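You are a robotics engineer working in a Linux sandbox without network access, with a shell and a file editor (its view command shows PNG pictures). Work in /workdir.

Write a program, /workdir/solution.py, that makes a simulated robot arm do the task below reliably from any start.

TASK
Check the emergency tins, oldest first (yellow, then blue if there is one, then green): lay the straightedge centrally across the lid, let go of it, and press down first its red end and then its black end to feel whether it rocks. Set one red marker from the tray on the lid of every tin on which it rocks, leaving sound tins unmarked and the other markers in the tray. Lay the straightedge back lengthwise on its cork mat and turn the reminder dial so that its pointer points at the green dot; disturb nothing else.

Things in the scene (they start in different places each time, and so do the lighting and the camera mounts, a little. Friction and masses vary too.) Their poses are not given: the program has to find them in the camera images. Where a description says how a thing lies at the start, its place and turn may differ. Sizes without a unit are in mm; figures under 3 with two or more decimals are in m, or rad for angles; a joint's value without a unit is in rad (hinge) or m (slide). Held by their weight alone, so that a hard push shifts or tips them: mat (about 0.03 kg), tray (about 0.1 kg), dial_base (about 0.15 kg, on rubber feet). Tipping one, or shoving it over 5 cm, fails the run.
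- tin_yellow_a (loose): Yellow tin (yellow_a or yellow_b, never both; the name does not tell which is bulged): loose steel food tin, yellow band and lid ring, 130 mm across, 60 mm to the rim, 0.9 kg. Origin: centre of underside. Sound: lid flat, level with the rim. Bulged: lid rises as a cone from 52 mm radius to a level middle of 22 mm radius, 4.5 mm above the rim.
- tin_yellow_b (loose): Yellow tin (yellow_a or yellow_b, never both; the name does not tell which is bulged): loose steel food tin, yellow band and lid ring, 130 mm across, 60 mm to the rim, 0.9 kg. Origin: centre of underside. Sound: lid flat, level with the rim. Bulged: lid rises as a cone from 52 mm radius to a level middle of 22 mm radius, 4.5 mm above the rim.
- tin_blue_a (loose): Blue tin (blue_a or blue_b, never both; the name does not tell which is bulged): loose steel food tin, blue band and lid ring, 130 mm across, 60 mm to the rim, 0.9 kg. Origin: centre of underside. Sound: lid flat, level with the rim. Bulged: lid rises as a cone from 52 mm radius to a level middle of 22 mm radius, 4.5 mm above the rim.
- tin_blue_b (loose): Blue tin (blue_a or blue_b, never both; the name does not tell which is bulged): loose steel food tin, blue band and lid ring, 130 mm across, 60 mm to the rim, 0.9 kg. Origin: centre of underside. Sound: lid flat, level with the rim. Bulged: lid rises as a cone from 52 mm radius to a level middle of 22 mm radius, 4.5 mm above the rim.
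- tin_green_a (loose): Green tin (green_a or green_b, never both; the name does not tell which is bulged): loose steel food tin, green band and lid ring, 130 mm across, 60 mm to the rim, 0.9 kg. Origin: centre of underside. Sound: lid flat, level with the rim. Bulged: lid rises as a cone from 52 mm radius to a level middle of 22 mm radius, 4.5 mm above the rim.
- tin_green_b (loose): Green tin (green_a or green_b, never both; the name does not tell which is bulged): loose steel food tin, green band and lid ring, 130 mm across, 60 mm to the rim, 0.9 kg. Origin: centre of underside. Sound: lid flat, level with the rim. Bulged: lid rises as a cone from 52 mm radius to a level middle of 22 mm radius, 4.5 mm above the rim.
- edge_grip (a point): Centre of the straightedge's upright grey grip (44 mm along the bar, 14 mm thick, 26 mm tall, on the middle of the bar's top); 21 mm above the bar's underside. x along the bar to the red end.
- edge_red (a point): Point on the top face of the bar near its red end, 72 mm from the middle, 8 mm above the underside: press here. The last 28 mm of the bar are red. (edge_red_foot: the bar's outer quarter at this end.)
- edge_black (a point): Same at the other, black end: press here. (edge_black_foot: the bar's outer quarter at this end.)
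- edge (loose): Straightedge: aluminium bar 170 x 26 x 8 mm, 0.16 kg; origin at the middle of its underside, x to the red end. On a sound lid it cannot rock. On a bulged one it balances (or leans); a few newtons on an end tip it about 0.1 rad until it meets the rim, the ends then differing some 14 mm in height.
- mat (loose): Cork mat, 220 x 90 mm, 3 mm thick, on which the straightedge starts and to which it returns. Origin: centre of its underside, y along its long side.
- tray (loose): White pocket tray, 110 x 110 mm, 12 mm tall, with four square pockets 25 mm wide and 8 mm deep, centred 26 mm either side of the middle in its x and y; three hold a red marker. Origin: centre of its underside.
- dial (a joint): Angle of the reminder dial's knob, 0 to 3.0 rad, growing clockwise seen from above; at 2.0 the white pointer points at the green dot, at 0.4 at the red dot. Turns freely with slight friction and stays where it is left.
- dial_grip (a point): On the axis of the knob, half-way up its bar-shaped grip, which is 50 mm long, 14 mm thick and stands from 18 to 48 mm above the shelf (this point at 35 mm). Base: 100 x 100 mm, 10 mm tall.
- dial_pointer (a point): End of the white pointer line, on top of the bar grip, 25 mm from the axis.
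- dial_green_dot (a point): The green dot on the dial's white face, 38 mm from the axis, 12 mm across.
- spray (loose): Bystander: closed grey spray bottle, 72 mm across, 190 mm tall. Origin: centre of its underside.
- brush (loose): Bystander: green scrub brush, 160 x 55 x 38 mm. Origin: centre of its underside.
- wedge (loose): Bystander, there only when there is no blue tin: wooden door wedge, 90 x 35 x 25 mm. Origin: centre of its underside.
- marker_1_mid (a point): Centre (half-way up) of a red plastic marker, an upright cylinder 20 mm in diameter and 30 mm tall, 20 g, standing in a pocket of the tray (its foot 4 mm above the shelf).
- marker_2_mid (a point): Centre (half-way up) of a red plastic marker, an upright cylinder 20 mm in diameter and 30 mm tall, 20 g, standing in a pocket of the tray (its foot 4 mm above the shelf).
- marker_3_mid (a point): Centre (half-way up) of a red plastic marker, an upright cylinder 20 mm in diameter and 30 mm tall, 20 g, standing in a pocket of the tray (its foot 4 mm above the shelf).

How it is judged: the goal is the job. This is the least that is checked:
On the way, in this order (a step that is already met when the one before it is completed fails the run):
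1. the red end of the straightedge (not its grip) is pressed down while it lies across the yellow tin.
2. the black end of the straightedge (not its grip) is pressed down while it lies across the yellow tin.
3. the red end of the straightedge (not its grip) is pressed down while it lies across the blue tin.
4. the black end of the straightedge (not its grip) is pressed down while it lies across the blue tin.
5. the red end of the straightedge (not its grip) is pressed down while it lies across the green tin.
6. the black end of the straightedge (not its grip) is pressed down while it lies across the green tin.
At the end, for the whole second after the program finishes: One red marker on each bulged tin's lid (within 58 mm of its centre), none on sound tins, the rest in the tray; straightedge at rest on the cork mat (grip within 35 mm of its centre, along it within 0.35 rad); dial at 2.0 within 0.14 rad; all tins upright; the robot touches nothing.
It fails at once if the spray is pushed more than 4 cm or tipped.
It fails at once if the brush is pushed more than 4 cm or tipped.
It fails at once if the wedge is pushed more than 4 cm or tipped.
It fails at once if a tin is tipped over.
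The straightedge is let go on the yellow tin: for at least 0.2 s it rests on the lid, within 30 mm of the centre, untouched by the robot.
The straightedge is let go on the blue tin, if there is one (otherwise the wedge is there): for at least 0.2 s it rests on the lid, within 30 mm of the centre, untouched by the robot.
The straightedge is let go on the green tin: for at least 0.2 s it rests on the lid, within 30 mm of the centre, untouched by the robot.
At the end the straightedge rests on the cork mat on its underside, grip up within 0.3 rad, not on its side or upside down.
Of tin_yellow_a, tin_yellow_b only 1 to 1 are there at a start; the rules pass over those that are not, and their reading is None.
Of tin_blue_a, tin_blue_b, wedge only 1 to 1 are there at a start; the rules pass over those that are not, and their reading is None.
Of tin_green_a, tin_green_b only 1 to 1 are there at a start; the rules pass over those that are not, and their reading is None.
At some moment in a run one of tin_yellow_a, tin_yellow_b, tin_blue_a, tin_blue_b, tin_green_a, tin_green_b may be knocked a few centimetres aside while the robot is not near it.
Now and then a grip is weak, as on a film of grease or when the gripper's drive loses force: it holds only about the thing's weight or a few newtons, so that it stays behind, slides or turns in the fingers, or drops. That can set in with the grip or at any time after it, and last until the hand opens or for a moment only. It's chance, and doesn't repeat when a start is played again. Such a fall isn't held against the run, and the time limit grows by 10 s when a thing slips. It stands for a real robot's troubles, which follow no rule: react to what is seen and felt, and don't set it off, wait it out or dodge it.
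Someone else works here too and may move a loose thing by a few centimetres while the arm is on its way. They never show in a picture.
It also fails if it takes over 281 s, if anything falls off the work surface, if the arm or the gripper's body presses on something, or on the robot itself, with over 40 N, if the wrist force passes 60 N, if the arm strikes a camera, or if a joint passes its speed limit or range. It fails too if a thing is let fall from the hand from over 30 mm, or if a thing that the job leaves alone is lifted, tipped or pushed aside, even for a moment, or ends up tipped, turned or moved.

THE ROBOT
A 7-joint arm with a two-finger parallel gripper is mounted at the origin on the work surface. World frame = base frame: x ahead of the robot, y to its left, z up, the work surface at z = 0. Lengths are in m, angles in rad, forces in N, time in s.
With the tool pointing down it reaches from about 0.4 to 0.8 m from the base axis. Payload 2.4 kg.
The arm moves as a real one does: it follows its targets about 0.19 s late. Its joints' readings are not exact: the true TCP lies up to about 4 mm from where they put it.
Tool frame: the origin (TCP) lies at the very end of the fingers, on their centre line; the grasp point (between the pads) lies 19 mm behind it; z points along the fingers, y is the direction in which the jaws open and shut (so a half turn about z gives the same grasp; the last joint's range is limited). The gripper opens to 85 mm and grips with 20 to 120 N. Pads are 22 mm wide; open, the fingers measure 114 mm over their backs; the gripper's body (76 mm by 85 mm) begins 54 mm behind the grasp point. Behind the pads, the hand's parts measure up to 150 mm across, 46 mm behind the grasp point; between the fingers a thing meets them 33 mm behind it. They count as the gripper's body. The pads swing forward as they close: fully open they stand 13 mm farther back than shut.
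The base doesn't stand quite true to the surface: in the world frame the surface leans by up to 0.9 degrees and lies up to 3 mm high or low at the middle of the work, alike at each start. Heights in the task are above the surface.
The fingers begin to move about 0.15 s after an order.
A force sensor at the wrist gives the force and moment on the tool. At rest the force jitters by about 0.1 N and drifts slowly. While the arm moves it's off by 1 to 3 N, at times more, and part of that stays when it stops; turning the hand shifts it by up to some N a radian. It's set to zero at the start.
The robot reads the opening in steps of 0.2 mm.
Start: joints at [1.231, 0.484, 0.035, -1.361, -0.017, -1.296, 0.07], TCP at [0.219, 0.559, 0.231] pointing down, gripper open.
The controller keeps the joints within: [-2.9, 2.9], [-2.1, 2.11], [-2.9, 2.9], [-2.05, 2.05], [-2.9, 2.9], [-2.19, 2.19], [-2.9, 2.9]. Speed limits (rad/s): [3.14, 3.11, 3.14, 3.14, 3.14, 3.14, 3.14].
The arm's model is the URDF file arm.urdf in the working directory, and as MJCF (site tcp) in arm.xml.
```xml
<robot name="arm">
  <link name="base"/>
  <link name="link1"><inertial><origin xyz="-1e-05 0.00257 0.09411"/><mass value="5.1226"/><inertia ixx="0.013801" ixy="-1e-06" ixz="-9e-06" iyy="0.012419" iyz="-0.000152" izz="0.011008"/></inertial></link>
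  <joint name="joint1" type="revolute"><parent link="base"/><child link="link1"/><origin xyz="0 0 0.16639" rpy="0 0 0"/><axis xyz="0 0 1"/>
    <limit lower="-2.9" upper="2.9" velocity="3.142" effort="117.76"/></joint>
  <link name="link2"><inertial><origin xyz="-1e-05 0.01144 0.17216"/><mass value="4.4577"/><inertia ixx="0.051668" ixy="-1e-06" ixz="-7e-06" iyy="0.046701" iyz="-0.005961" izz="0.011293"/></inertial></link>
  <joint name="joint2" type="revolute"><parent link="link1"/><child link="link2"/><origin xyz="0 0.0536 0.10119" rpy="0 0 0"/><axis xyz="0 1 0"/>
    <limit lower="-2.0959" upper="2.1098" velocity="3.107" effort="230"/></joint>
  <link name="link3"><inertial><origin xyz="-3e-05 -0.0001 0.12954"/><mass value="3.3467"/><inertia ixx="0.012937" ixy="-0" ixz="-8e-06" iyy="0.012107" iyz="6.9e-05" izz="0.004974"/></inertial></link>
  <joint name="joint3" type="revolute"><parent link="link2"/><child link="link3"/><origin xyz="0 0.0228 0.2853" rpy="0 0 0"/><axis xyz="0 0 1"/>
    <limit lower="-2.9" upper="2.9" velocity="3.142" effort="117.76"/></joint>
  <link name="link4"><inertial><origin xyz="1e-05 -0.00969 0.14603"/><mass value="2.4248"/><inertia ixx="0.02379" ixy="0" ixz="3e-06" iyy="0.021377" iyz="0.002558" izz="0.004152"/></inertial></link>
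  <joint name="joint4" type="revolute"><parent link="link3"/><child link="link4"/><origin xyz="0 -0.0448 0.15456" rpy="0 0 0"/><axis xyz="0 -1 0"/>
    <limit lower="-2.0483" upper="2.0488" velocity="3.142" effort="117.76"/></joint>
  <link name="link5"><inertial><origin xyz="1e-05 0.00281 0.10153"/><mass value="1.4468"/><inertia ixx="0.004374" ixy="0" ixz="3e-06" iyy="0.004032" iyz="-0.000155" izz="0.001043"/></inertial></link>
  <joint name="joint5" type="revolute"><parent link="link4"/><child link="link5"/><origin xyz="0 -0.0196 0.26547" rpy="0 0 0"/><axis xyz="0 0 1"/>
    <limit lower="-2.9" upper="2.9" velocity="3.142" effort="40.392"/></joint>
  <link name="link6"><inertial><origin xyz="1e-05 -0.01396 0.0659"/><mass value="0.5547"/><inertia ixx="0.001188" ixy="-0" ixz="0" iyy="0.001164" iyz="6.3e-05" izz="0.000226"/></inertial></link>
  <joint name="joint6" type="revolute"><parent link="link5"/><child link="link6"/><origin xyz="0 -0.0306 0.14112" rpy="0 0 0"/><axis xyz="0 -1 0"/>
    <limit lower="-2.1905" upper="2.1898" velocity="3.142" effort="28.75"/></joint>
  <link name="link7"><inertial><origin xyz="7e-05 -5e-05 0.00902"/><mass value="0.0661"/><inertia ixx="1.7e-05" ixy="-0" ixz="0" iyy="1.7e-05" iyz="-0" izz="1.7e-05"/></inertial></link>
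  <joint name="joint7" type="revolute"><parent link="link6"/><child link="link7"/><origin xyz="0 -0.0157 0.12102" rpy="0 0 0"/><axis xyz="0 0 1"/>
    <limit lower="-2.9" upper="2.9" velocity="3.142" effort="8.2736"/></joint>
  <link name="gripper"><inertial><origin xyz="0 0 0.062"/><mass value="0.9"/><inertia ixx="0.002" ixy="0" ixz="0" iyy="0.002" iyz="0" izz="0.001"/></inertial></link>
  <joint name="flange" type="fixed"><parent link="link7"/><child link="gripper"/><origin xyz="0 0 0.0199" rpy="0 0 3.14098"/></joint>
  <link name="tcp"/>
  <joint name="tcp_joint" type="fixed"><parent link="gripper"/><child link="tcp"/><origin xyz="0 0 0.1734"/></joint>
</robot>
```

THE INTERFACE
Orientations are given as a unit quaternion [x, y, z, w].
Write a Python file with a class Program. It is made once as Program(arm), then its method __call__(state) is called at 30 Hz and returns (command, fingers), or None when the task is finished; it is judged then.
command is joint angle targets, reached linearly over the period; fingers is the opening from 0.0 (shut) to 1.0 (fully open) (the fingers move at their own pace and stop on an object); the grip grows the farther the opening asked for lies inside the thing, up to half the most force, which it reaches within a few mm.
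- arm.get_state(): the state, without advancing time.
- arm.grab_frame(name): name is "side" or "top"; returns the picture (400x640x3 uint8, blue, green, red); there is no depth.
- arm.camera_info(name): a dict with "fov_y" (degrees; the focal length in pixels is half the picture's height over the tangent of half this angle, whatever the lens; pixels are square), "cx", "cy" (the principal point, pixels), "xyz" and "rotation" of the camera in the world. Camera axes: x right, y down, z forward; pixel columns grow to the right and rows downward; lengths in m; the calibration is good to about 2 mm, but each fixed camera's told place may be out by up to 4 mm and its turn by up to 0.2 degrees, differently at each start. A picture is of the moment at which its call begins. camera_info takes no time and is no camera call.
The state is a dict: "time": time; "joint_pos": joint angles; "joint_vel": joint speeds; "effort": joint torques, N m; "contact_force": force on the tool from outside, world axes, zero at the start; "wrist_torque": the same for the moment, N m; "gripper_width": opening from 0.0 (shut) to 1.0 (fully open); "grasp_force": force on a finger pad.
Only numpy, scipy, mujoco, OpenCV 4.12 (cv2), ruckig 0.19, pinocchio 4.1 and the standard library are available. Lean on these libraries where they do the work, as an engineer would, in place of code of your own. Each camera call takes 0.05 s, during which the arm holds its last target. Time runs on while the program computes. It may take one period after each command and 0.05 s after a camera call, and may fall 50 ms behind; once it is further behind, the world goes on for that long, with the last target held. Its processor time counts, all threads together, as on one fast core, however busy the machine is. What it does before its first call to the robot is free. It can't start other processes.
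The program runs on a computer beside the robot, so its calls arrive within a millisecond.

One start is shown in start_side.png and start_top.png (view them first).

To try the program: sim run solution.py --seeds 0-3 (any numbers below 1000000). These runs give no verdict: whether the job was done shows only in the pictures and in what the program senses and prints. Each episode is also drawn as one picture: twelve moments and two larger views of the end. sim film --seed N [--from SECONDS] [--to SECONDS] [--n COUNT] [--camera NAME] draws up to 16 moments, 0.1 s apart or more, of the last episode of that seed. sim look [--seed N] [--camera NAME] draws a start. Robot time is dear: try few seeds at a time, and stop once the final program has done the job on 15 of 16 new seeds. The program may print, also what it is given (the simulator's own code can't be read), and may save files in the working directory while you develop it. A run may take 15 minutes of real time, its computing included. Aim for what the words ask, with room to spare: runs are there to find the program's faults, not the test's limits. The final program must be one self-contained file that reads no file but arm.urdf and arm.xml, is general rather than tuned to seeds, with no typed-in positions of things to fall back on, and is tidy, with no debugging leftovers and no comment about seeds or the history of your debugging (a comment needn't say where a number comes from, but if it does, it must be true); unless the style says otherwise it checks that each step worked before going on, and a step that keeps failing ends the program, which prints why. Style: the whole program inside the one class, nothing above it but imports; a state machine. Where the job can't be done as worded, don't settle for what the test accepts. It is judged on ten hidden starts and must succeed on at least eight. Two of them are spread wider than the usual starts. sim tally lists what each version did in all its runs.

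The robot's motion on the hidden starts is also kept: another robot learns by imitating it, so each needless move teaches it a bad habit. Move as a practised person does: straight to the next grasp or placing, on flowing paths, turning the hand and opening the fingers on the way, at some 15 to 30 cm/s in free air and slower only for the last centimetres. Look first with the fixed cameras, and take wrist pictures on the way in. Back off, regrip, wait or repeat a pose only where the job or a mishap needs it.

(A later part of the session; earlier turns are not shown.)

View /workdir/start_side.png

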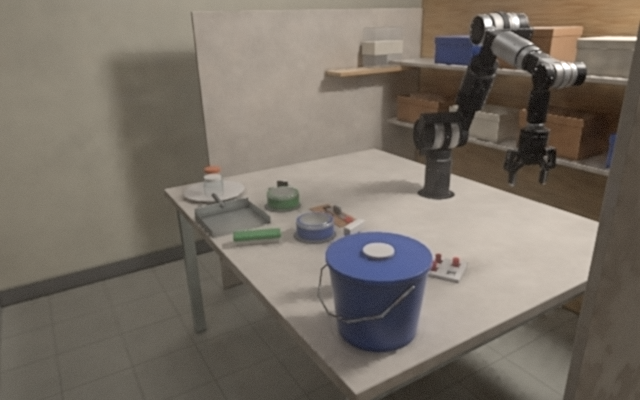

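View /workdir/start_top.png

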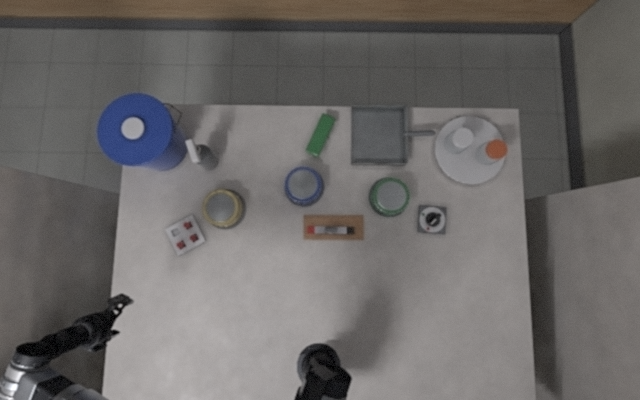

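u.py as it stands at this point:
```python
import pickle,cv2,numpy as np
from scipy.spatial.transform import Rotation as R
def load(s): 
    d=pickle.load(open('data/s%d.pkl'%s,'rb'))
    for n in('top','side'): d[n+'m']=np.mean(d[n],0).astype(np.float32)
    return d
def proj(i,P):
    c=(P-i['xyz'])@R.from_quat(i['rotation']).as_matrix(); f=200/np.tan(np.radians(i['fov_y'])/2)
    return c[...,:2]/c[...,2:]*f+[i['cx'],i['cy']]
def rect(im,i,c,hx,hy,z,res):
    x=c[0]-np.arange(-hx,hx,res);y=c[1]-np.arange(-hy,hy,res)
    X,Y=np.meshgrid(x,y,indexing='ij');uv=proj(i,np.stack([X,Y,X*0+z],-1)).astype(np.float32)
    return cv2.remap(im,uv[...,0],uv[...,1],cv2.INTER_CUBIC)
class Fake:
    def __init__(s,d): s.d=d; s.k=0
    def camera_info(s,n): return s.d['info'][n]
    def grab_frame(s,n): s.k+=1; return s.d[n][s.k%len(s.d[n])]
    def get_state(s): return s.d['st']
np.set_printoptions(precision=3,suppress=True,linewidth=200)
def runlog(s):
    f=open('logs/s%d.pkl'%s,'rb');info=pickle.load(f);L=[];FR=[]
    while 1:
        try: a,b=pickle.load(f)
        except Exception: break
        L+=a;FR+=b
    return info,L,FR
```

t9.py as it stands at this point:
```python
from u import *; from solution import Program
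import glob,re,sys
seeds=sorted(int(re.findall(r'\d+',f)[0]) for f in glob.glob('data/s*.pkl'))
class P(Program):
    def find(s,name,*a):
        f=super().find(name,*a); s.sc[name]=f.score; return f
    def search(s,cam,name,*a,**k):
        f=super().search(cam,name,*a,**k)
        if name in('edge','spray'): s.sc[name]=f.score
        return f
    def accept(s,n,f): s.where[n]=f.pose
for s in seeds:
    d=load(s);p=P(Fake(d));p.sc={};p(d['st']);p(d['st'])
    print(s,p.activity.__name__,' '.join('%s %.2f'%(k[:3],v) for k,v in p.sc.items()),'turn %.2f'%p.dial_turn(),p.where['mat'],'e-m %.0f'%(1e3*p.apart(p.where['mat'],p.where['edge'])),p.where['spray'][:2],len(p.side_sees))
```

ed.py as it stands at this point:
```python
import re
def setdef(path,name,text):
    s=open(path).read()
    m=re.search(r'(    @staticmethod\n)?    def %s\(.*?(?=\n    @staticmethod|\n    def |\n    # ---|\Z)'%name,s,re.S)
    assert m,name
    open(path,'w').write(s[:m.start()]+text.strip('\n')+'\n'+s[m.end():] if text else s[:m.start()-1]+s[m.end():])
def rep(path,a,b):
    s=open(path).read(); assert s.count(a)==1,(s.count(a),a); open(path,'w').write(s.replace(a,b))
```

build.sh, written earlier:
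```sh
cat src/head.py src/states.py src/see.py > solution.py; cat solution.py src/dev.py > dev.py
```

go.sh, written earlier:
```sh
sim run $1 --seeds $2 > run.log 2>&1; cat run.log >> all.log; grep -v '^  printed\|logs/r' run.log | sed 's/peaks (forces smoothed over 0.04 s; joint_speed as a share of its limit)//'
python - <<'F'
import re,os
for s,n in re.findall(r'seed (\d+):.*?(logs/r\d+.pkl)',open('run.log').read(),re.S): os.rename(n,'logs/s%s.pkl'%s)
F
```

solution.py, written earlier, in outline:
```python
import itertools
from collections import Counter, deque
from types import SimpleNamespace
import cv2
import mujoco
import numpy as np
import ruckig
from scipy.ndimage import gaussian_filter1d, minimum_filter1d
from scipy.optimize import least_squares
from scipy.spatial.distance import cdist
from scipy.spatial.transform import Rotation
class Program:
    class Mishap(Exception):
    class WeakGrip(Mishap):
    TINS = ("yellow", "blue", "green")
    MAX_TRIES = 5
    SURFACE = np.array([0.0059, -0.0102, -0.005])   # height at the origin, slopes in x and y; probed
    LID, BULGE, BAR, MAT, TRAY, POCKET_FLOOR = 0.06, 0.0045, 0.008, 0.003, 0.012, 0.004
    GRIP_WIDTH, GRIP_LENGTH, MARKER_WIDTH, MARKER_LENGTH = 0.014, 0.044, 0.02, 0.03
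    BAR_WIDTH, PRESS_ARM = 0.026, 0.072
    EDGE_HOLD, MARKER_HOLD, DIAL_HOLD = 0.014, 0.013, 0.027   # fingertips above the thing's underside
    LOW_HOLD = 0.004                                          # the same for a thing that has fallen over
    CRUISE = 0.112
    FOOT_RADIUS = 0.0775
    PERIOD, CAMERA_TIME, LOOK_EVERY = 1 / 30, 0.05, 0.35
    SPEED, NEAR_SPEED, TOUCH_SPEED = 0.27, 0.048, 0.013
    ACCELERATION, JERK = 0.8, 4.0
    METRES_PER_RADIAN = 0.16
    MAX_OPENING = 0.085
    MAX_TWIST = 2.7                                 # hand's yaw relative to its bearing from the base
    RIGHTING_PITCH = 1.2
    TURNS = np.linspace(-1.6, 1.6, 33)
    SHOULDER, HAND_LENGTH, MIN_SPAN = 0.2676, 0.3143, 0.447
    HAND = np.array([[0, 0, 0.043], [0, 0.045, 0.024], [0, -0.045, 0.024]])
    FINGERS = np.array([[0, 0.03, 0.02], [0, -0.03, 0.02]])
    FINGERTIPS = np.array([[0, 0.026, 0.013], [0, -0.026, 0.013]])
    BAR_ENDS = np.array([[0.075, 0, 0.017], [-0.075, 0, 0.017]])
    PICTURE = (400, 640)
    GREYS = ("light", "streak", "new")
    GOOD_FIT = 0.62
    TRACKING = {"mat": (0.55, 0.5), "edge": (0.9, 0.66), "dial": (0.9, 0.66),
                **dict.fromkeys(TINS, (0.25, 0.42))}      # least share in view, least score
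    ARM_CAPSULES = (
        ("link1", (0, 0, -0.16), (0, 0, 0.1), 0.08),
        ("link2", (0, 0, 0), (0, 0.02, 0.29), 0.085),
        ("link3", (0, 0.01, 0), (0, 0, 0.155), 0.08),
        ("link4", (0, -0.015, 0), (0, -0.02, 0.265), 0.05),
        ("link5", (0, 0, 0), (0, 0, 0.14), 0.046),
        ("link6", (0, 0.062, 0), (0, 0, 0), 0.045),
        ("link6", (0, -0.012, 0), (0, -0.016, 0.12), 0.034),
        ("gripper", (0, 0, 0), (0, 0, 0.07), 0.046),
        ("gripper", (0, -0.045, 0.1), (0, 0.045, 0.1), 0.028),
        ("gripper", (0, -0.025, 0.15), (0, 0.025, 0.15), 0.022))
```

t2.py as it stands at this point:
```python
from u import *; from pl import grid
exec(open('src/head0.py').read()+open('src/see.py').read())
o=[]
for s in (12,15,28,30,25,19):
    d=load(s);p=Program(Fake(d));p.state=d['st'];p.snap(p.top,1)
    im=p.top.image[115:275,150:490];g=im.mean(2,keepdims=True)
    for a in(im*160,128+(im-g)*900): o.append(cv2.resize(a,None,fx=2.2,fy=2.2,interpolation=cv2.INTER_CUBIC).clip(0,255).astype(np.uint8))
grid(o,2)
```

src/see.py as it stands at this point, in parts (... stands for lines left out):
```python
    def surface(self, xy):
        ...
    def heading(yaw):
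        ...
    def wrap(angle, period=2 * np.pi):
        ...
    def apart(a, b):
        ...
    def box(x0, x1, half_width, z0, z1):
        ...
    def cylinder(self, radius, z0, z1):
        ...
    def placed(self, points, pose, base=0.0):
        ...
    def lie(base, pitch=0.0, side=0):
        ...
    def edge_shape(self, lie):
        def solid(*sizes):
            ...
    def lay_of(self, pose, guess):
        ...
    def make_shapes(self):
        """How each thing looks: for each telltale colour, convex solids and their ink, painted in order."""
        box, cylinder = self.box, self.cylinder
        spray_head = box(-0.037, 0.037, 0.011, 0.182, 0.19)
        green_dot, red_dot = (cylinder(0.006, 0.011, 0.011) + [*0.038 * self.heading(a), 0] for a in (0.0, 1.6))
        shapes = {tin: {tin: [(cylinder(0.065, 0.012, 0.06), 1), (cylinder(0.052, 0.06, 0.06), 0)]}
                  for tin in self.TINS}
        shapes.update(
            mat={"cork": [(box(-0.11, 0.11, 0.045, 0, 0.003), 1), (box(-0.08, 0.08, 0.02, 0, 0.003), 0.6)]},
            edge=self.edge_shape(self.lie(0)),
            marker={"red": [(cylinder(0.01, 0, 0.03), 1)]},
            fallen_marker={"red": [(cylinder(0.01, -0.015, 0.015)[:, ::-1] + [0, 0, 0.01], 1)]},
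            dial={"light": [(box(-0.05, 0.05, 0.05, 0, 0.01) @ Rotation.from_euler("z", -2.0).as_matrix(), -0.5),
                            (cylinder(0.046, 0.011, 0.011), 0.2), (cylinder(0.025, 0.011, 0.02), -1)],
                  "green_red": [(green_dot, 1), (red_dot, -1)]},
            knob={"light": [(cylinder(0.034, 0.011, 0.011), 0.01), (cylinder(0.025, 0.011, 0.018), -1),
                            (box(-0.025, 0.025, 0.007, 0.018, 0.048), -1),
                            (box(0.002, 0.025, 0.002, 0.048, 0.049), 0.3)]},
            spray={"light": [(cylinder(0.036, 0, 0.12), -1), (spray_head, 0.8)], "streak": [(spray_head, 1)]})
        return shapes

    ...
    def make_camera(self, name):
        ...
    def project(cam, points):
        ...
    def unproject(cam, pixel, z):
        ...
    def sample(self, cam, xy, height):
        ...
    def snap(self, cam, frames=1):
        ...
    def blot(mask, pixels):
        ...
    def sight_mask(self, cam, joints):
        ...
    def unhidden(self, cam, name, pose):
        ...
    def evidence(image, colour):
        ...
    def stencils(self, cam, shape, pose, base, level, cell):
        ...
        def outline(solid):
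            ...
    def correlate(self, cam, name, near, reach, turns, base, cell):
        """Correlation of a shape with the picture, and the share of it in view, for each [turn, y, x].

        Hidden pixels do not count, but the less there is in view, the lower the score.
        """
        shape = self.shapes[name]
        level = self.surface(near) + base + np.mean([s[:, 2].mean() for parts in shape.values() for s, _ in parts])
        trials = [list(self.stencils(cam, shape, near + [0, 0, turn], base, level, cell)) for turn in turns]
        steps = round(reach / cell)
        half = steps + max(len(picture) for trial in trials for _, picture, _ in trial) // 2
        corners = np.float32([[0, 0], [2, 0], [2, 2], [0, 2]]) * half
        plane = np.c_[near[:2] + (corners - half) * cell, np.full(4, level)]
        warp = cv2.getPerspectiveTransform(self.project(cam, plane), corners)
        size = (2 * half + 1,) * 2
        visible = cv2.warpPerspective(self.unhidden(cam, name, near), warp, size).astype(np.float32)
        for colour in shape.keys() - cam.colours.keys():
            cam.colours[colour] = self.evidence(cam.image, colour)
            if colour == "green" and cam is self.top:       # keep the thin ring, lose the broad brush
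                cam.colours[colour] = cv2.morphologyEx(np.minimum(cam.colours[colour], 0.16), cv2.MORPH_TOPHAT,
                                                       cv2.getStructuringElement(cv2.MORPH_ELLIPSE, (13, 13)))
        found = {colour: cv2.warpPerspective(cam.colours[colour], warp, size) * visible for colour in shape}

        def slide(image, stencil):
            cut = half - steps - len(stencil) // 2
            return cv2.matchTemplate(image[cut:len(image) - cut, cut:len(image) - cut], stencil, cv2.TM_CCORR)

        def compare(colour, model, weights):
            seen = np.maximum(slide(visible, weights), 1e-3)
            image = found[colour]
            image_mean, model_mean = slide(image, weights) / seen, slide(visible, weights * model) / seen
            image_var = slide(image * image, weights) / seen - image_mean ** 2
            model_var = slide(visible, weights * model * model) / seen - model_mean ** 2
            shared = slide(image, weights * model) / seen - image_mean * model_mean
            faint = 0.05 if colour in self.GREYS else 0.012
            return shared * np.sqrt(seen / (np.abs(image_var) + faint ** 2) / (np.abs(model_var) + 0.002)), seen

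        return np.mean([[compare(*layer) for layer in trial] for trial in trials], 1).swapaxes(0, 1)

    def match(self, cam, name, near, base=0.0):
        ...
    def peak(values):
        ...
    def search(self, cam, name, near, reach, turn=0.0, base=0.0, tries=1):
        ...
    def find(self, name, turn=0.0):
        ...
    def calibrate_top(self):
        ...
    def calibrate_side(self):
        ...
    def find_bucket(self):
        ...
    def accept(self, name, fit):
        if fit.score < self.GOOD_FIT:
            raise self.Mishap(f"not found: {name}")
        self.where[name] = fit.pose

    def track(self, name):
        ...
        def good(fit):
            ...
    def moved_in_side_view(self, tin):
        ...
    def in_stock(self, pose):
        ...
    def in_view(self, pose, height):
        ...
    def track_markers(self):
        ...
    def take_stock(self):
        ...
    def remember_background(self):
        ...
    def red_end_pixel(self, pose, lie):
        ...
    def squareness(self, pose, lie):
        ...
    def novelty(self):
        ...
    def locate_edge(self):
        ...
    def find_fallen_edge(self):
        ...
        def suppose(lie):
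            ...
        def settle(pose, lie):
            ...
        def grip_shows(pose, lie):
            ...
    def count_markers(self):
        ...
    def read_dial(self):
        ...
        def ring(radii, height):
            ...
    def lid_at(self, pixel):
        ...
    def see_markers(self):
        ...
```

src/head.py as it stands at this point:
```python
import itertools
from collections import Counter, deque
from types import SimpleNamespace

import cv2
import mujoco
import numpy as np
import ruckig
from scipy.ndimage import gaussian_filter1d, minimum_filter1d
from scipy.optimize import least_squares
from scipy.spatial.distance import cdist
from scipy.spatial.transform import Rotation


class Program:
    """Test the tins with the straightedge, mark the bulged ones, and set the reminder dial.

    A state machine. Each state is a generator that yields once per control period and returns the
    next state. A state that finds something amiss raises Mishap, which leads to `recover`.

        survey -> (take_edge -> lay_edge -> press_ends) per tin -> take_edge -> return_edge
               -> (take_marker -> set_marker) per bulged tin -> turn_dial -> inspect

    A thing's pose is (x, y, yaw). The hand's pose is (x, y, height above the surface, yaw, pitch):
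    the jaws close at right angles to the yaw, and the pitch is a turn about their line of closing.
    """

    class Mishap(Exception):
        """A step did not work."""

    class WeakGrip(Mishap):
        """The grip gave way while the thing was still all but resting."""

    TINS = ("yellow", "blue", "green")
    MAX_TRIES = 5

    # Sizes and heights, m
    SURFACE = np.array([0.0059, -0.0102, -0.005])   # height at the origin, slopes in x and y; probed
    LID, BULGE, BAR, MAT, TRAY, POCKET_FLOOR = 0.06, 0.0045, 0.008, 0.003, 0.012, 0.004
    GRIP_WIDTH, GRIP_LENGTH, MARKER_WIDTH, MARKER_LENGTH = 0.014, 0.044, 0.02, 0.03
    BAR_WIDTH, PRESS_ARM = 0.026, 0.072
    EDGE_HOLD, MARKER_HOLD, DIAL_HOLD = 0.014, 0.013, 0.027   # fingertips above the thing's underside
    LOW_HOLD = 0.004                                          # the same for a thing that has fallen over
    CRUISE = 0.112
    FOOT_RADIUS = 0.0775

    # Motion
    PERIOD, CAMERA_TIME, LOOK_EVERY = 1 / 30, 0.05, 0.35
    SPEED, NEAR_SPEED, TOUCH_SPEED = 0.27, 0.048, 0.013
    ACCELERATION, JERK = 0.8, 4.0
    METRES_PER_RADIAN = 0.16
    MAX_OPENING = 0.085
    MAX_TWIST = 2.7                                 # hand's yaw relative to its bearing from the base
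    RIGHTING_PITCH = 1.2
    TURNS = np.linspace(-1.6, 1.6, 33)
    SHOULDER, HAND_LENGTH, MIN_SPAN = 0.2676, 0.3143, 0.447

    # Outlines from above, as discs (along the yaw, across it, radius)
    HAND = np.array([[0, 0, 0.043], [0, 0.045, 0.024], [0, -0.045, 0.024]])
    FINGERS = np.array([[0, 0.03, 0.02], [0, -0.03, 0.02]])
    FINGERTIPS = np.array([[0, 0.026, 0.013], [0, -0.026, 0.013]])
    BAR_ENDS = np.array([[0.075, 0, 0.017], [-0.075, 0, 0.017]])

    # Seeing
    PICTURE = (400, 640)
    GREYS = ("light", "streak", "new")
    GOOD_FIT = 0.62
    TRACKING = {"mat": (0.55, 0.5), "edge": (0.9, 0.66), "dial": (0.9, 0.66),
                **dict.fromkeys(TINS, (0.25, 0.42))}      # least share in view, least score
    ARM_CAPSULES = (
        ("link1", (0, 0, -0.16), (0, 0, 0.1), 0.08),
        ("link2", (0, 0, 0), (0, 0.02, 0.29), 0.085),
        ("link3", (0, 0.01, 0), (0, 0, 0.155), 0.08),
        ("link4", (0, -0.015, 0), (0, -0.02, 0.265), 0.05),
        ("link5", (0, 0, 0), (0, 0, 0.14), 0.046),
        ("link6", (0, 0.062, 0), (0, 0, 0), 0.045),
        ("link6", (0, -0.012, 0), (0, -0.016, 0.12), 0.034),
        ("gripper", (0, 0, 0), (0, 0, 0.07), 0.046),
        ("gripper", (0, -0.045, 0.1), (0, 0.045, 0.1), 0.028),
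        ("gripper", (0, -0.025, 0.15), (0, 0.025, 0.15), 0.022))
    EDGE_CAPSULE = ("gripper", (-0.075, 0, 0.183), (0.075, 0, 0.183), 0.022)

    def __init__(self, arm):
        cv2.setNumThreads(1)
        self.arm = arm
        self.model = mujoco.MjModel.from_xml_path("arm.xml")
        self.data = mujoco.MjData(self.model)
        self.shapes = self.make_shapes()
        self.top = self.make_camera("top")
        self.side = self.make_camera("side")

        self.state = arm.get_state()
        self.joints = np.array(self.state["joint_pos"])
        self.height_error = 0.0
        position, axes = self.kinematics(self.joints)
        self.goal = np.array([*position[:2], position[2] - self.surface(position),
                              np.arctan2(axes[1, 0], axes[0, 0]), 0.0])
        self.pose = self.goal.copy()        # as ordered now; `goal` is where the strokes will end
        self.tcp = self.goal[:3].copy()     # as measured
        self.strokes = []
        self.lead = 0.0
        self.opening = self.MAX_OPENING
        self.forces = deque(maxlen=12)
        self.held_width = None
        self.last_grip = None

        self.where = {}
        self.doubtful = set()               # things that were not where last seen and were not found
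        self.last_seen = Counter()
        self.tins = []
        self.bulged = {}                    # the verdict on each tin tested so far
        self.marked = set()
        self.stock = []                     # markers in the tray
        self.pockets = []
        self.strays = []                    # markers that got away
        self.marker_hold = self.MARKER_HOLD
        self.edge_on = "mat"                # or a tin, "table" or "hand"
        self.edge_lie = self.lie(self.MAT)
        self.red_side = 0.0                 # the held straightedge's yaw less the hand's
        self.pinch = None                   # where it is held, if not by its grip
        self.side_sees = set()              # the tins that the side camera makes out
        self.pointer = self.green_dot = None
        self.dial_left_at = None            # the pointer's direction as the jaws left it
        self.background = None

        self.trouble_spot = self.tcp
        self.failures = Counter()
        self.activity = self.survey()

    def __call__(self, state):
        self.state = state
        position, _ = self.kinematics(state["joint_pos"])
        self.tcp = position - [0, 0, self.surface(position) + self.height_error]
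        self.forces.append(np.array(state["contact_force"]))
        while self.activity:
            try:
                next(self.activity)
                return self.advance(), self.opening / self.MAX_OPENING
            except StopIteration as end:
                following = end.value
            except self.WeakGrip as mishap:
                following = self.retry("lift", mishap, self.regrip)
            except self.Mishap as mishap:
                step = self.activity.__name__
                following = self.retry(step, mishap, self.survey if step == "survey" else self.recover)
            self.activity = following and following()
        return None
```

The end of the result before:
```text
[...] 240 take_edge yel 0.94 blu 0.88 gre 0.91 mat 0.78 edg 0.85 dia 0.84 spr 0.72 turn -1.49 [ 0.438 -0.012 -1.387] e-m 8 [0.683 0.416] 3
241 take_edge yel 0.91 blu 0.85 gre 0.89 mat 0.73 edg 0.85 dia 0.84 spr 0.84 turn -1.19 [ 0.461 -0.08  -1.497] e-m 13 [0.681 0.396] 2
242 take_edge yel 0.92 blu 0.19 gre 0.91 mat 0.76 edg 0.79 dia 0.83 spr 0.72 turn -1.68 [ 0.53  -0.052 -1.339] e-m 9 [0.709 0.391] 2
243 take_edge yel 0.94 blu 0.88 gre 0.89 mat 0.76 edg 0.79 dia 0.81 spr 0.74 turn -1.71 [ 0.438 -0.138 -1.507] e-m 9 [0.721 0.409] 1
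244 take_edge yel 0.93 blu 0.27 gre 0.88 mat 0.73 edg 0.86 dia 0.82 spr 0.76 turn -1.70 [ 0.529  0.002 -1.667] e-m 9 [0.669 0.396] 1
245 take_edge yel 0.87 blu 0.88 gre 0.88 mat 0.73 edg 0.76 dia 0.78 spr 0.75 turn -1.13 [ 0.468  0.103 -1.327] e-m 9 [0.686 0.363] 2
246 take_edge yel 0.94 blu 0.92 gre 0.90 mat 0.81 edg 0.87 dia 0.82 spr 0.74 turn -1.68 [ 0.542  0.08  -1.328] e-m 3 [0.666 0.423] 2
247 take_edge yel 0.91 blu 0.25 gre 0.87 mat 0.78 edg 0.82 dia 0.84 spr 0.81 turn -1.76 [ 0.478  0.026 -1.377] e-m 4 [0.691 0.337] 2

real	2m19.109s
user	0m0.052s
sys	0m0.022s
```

```bash
cd /workdir && cat > t10.py <<'F'
from u import *; from solution import Program
class P(Program):
    def accept(s,n,f): s.where[n]=f.pose
rows=[]
for s in (100,210,15,235,216):
    d=load(s);p=P(Fake(d));p(d['st']);p(d['st'])
    m=p.where['mat'];c=p.project(p.top,np.r_[m[:2],0]).astype(int)
    sl=np.s_[c[1]-30:c[1]+30,c[0]-50:c[0]+50]
    a=cv2.resize(d['top'][0][sl],None,fx=5,fy=5,interpolation=cv2.INTER_CUBIC)
    e=cv2.cvtColor(cv2.resize(np.clip(p.evidence(p.top.image,'cork')[sl]*800,0,255).astype('u1'),None,fx=5,fy=5),cv2.COLOR_GRAY2BGR)
    q=(p.project(p.top,p.placed(p.box(-.11,.11,.045,0,0.003),m))-c+[50.5,30.5])*5
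    for im in(a,e): cv2.polylines(im,[cv2.convexHull(q.astype(np.int32))],True,(0,255,0))
    rows.append(np.hstack([a,e]))
    de=p.where['edge'][:2]-m[:2];print(s,de@p.heading(m[2]),de@p.heading(m[2]+np.pi/2),p.wrap(m[2]-p.where['edge'][2],np.pi))
cv2.imwrite('z.png',np.vstack(rows))
F
python t10.py
```

View /workdir/z.png

```text
100 0.009904993680156404 0.013753334340644715 -0.014690947532653986
210 0.007283214762000499 -0.01759927001416592 -0.007202219963073908
15 1.3141811423706643e-05 -0.008400500767135433 0.09448256142923595
235 -0.00744171543171225 -0.007632954047162783 0.16211549886057153
216 0.012163485478863617 0.011899050024085762 0.015181422233581543
```

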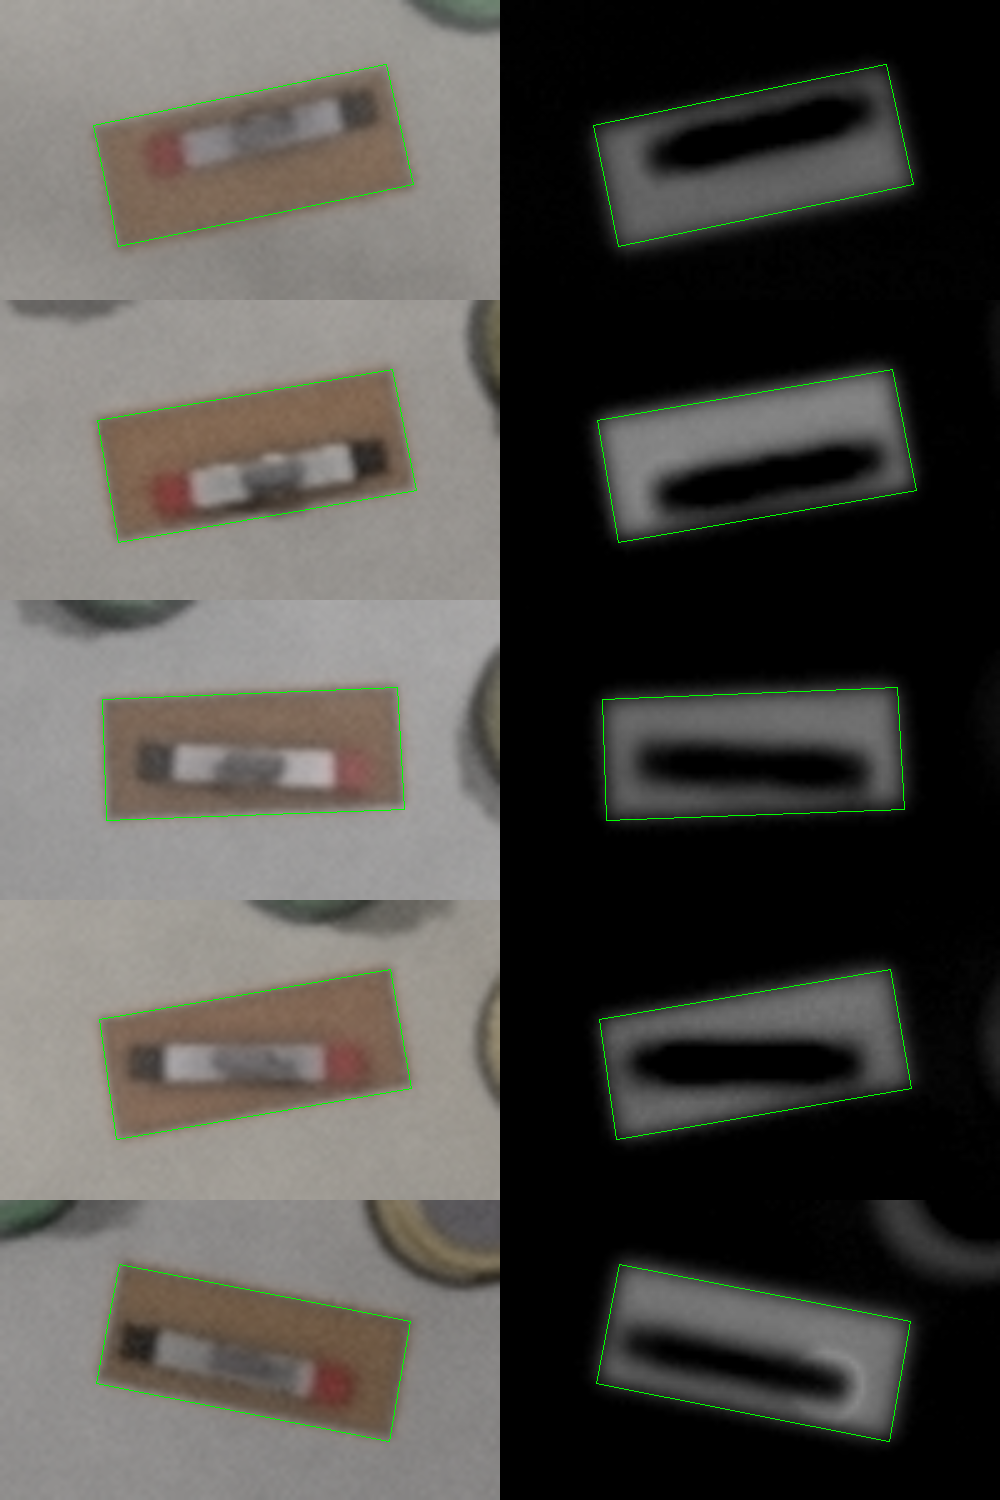

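```bash
cd /workdir && python t9.py > before.txt; python - <<'E'
from ed import *
import glob
def anyrep(a,b):
    f=[f for f in('src/head.py','src/states.py','src/see.py') if a in open(f).read()]; assert len(f)==1,a; rep(f[0],a,b)
anyrep('''mat={"cork": [(box(-0.11, 0.11, 0.045, 0, 0.003), 1), (box(-0.08, 0.08, 0.02, 0, 0.003), 0.6)]},''','''mat={"cork": [(box(-0.11, 0.11, 0.045, 0, 0.003), 1)]},''')
anyrep('''                                                       cv2.getStructuringElement(cv2.MORPH_ELLIPSE, (13, 13)))
''','''                                                       cv2.getStructuringElement(cv2.MORPH_ELLIPSE, (13, 13)))
            elif colour == "cork":                          # fill in what the straightedge covers
                cam.colours[colour] = cv2.morphologyEx(cam.colours[colour], cv2.MORPH_CLOSE, np.ones((13, 13)))
''')
anyrep('''    GOOD_FIT = 0.62
''','''    GOOD_FIT, FAIR_FIT = 0.6, 0.5                         # for a thing that may be there, and one that must be
''')
anyrep('''        if fit.score < self.GOOD_FIT:
            raise self.Mishap(f"not found''','''        if fit.score < self.FAIR_FIT:
            raise self.Mishap(f"not found''')
E
sh build.sh; python t9.py > after.txt; python - <<'E'
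import re,numpy as np
def rd(f): return np.array([[float(re.search(r'mat (\S+)',l)[1]),*map(float,re.search(r'\[(.*?)\]',l)[1].split())] for l in open(f)])
a,b=rd('before.txt'),rd('after.txt');print(np.sort(b[:,0]));print(np.abs(a-b).max(0))
E
grep -c take_edge after.txt; grep '^100 \|^210 ' after.txt
```

```text
[0.79 0.85 0.86 0.87 0.87 0.88 0.88 0.88 0.89 0.89 0.9  0.9  0.9  0.9
 0.91 0.91 0.91 0.91 0.91 0.92 0.92 0.92 0.92 0.92 0.92 0.92 0.92 0.92
 0.92 0.92 0.92 0.92 0.92 0.92 0.92 0.92 0.93 0.93 0.93 0.93 0.93 0.93
 0.93 0.93 0.93 0.93 0.93 0.93 0.93 0.93 0.93 0.93 0.93 0.93 0.93 0.93
 0.93 0.93 0.93 0.93 0.93 0.94 0.94 0.94 0.94 0.94 0.94 0.94 0.94 0.94
 0.94 0.94 0.94 0.94 0.94 0.94 0.95 0.95 0.95 0.95 0.95]
[0.24  0.004 0.002 0.033]
81
100 take_edge yel 0.95 blu 0.26 gre 0.92 mat 0.85 edg 0.81 dia 0.80 spr 0.74 turn -1.59 [ 0.449 -0.092 -1.399] e-m 20 [0.707 0.341] 2
210 take_edge yel 0.92 blu 0.76 gre 0.88 mat 0.79 edg 0.82 dia 0.84 spr 0.75 turn -1.62 [ 0.518 -0.073 -1.411] e-m 23 [0.696 0.398] 2
```

```bash
cd /workdir && awk 'length>120' solution.py; sh go.sh dev.py 100,210
```

View /workdir/pics/film_100_107.png

```text
seed 100: ran (54.52 s, 0.58 s of it while the program computed)
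  : {'wrist_N': 22.42, 'joint_speed': 0.42}; upsets: ['tin_green_b knocked at 8.1 s']
      rel yellow 8.5 s z 78.9
      12.1 moved green [0.032 0.012 0.   ]
    The yellow tin is bulged (rocking resistance [2.26 2.34] N).
      rel green 19.6 s z 83.3
    The green tin is bulged (rocking resistance [1.91 1.7 ] N).
      rel mat 30.9 s z 17.6
      edge mat [ 0.449 -0.09  -4.538] namespace(base=0.003, pitch=0.0, side=0)
    Done. Marked: green, yellow.
    END dial err 0.006 edge-mat 0.4 mm -0.00 (score 0.83) edge-hand [0.8 1.3] herr -0.4 [('yellow', 3), ('green', 3), '-']
seed 210: ran (60.04 s, 0.49 s of it while the program computed)
  : {'wrist_N': 15.96, 'joint_speed': 0.42}; upsets: ['tin_blue_b knocked at 42.3 s']
      rel yellow 8.6 s z 72.9
    The yellow tin is bulged (rocking resistance [0.69 1.99] N).
      rel blue 20.4 s z 74.6
    The blue tin is sound (rocking resistance [0.1 0.6] N).
      rel green 31.4 s z 74.6
    The green tin is sound (rocking resistance [ 0.33 -0.11] N).
      rel mat 43.0 s z 17.5
      44.1 moved blue [0.009 0.065 0.   ]
      edge mat [ 0.519 -0.066 -4.558] namespace(base=0.003, pitch=0.0, side=0)
    Done. Marked: yellow.
    END dial err 0.032 edge-mat 6.9 mm -0.00 (score 0.83) edge-hand [0.  6.5] herr -0.1 [('yellow', 3), '-', '-']
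seed 100 drawn, picture: /workdir/pics/film_151_100.png
seed 210 drawn, picture: /workdir/pics/film_151_210.png
2 run
```

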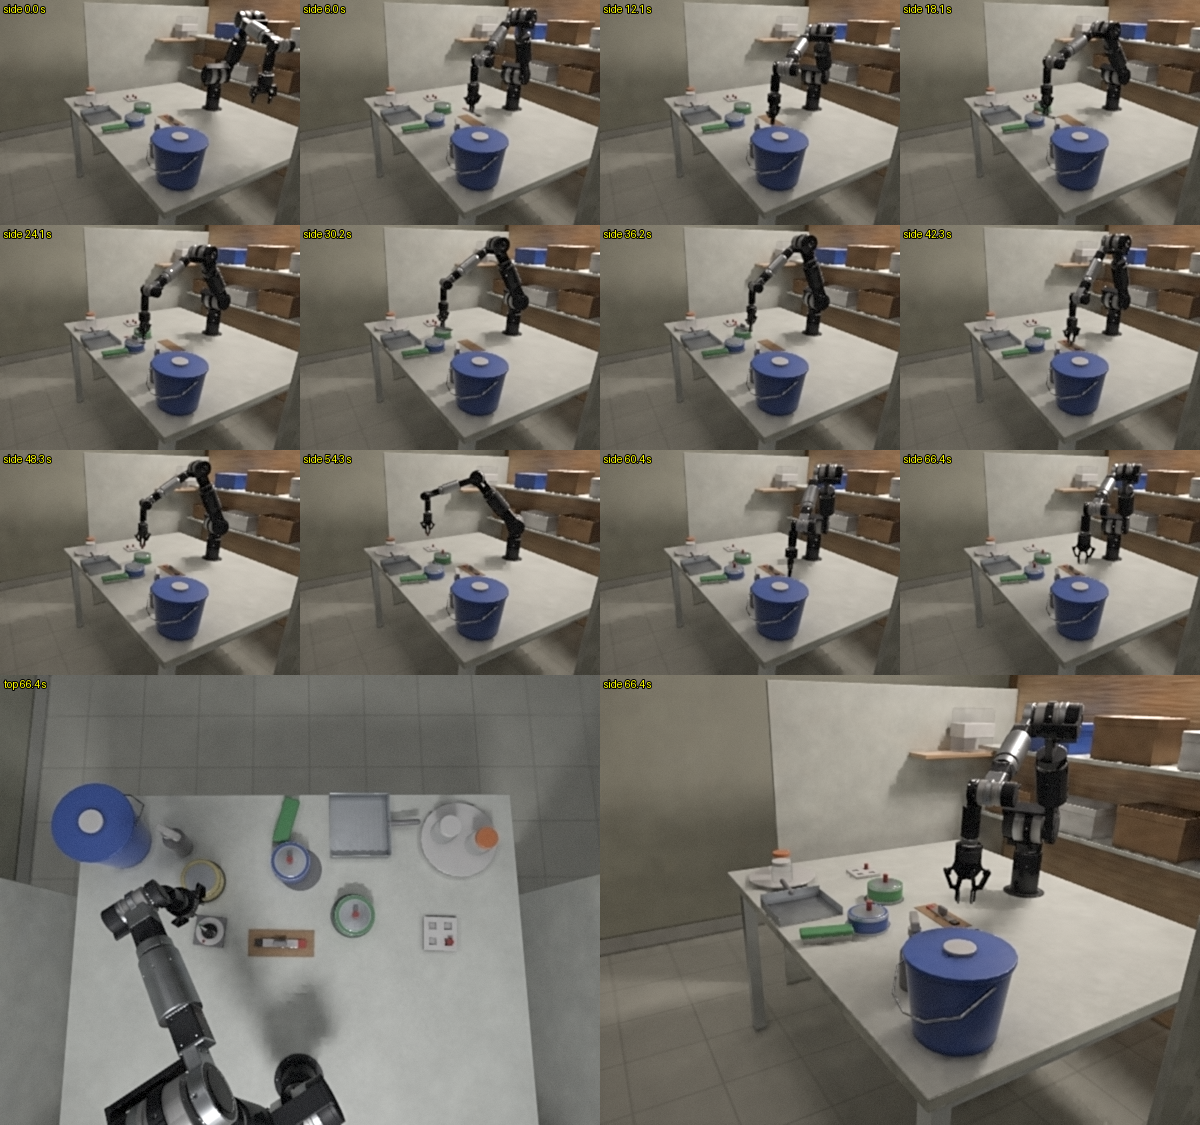

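```bash
cd /workdir && cat tr.py; python tr.py 100 15 29; cp z2.png z3.png; python tr.py 210 3 18
```

View /workdir/z2.png

View /workdir/z3.png

```text
from u import *; from pl import *; import sys
s=int(sys.argv[1]);a,b=map(float,sys.argv[2:4]);info,L,FR=runlog(s);L=[l for l in L if a<=l[3]['time']<=b]
t=np.array([l[3]['time'] for l in L]);X=np.array([l[2] for l in L]);k=dict(W=1600,H=200)
grid([plot(t,[X[:,2]*1e3],'z',**k),plot(t[1:],[np.linalg.norm(np.diff(X,axis=0),axis=1)/np.diff(t)*1e3],'v',**k),plot(t,np.array([l[3]['contact_force'] for l in L]).T,'F',(-5,20),**k),
plot(t,[[l[3]['gripper_width']*85 for l in L],[l[3]['grasp_force'] for l in L]],'w,gf',**k),plot(t,[[l[1][3] for l in L],[l[1][4] for l in L]],'yaw',**k),plot(t,[[l[5]*1e3 for l in L]],'cpu',(0,150),**k)],1,sys.argv[4] if len(sys.argv)>4 else 'z2.png')
```

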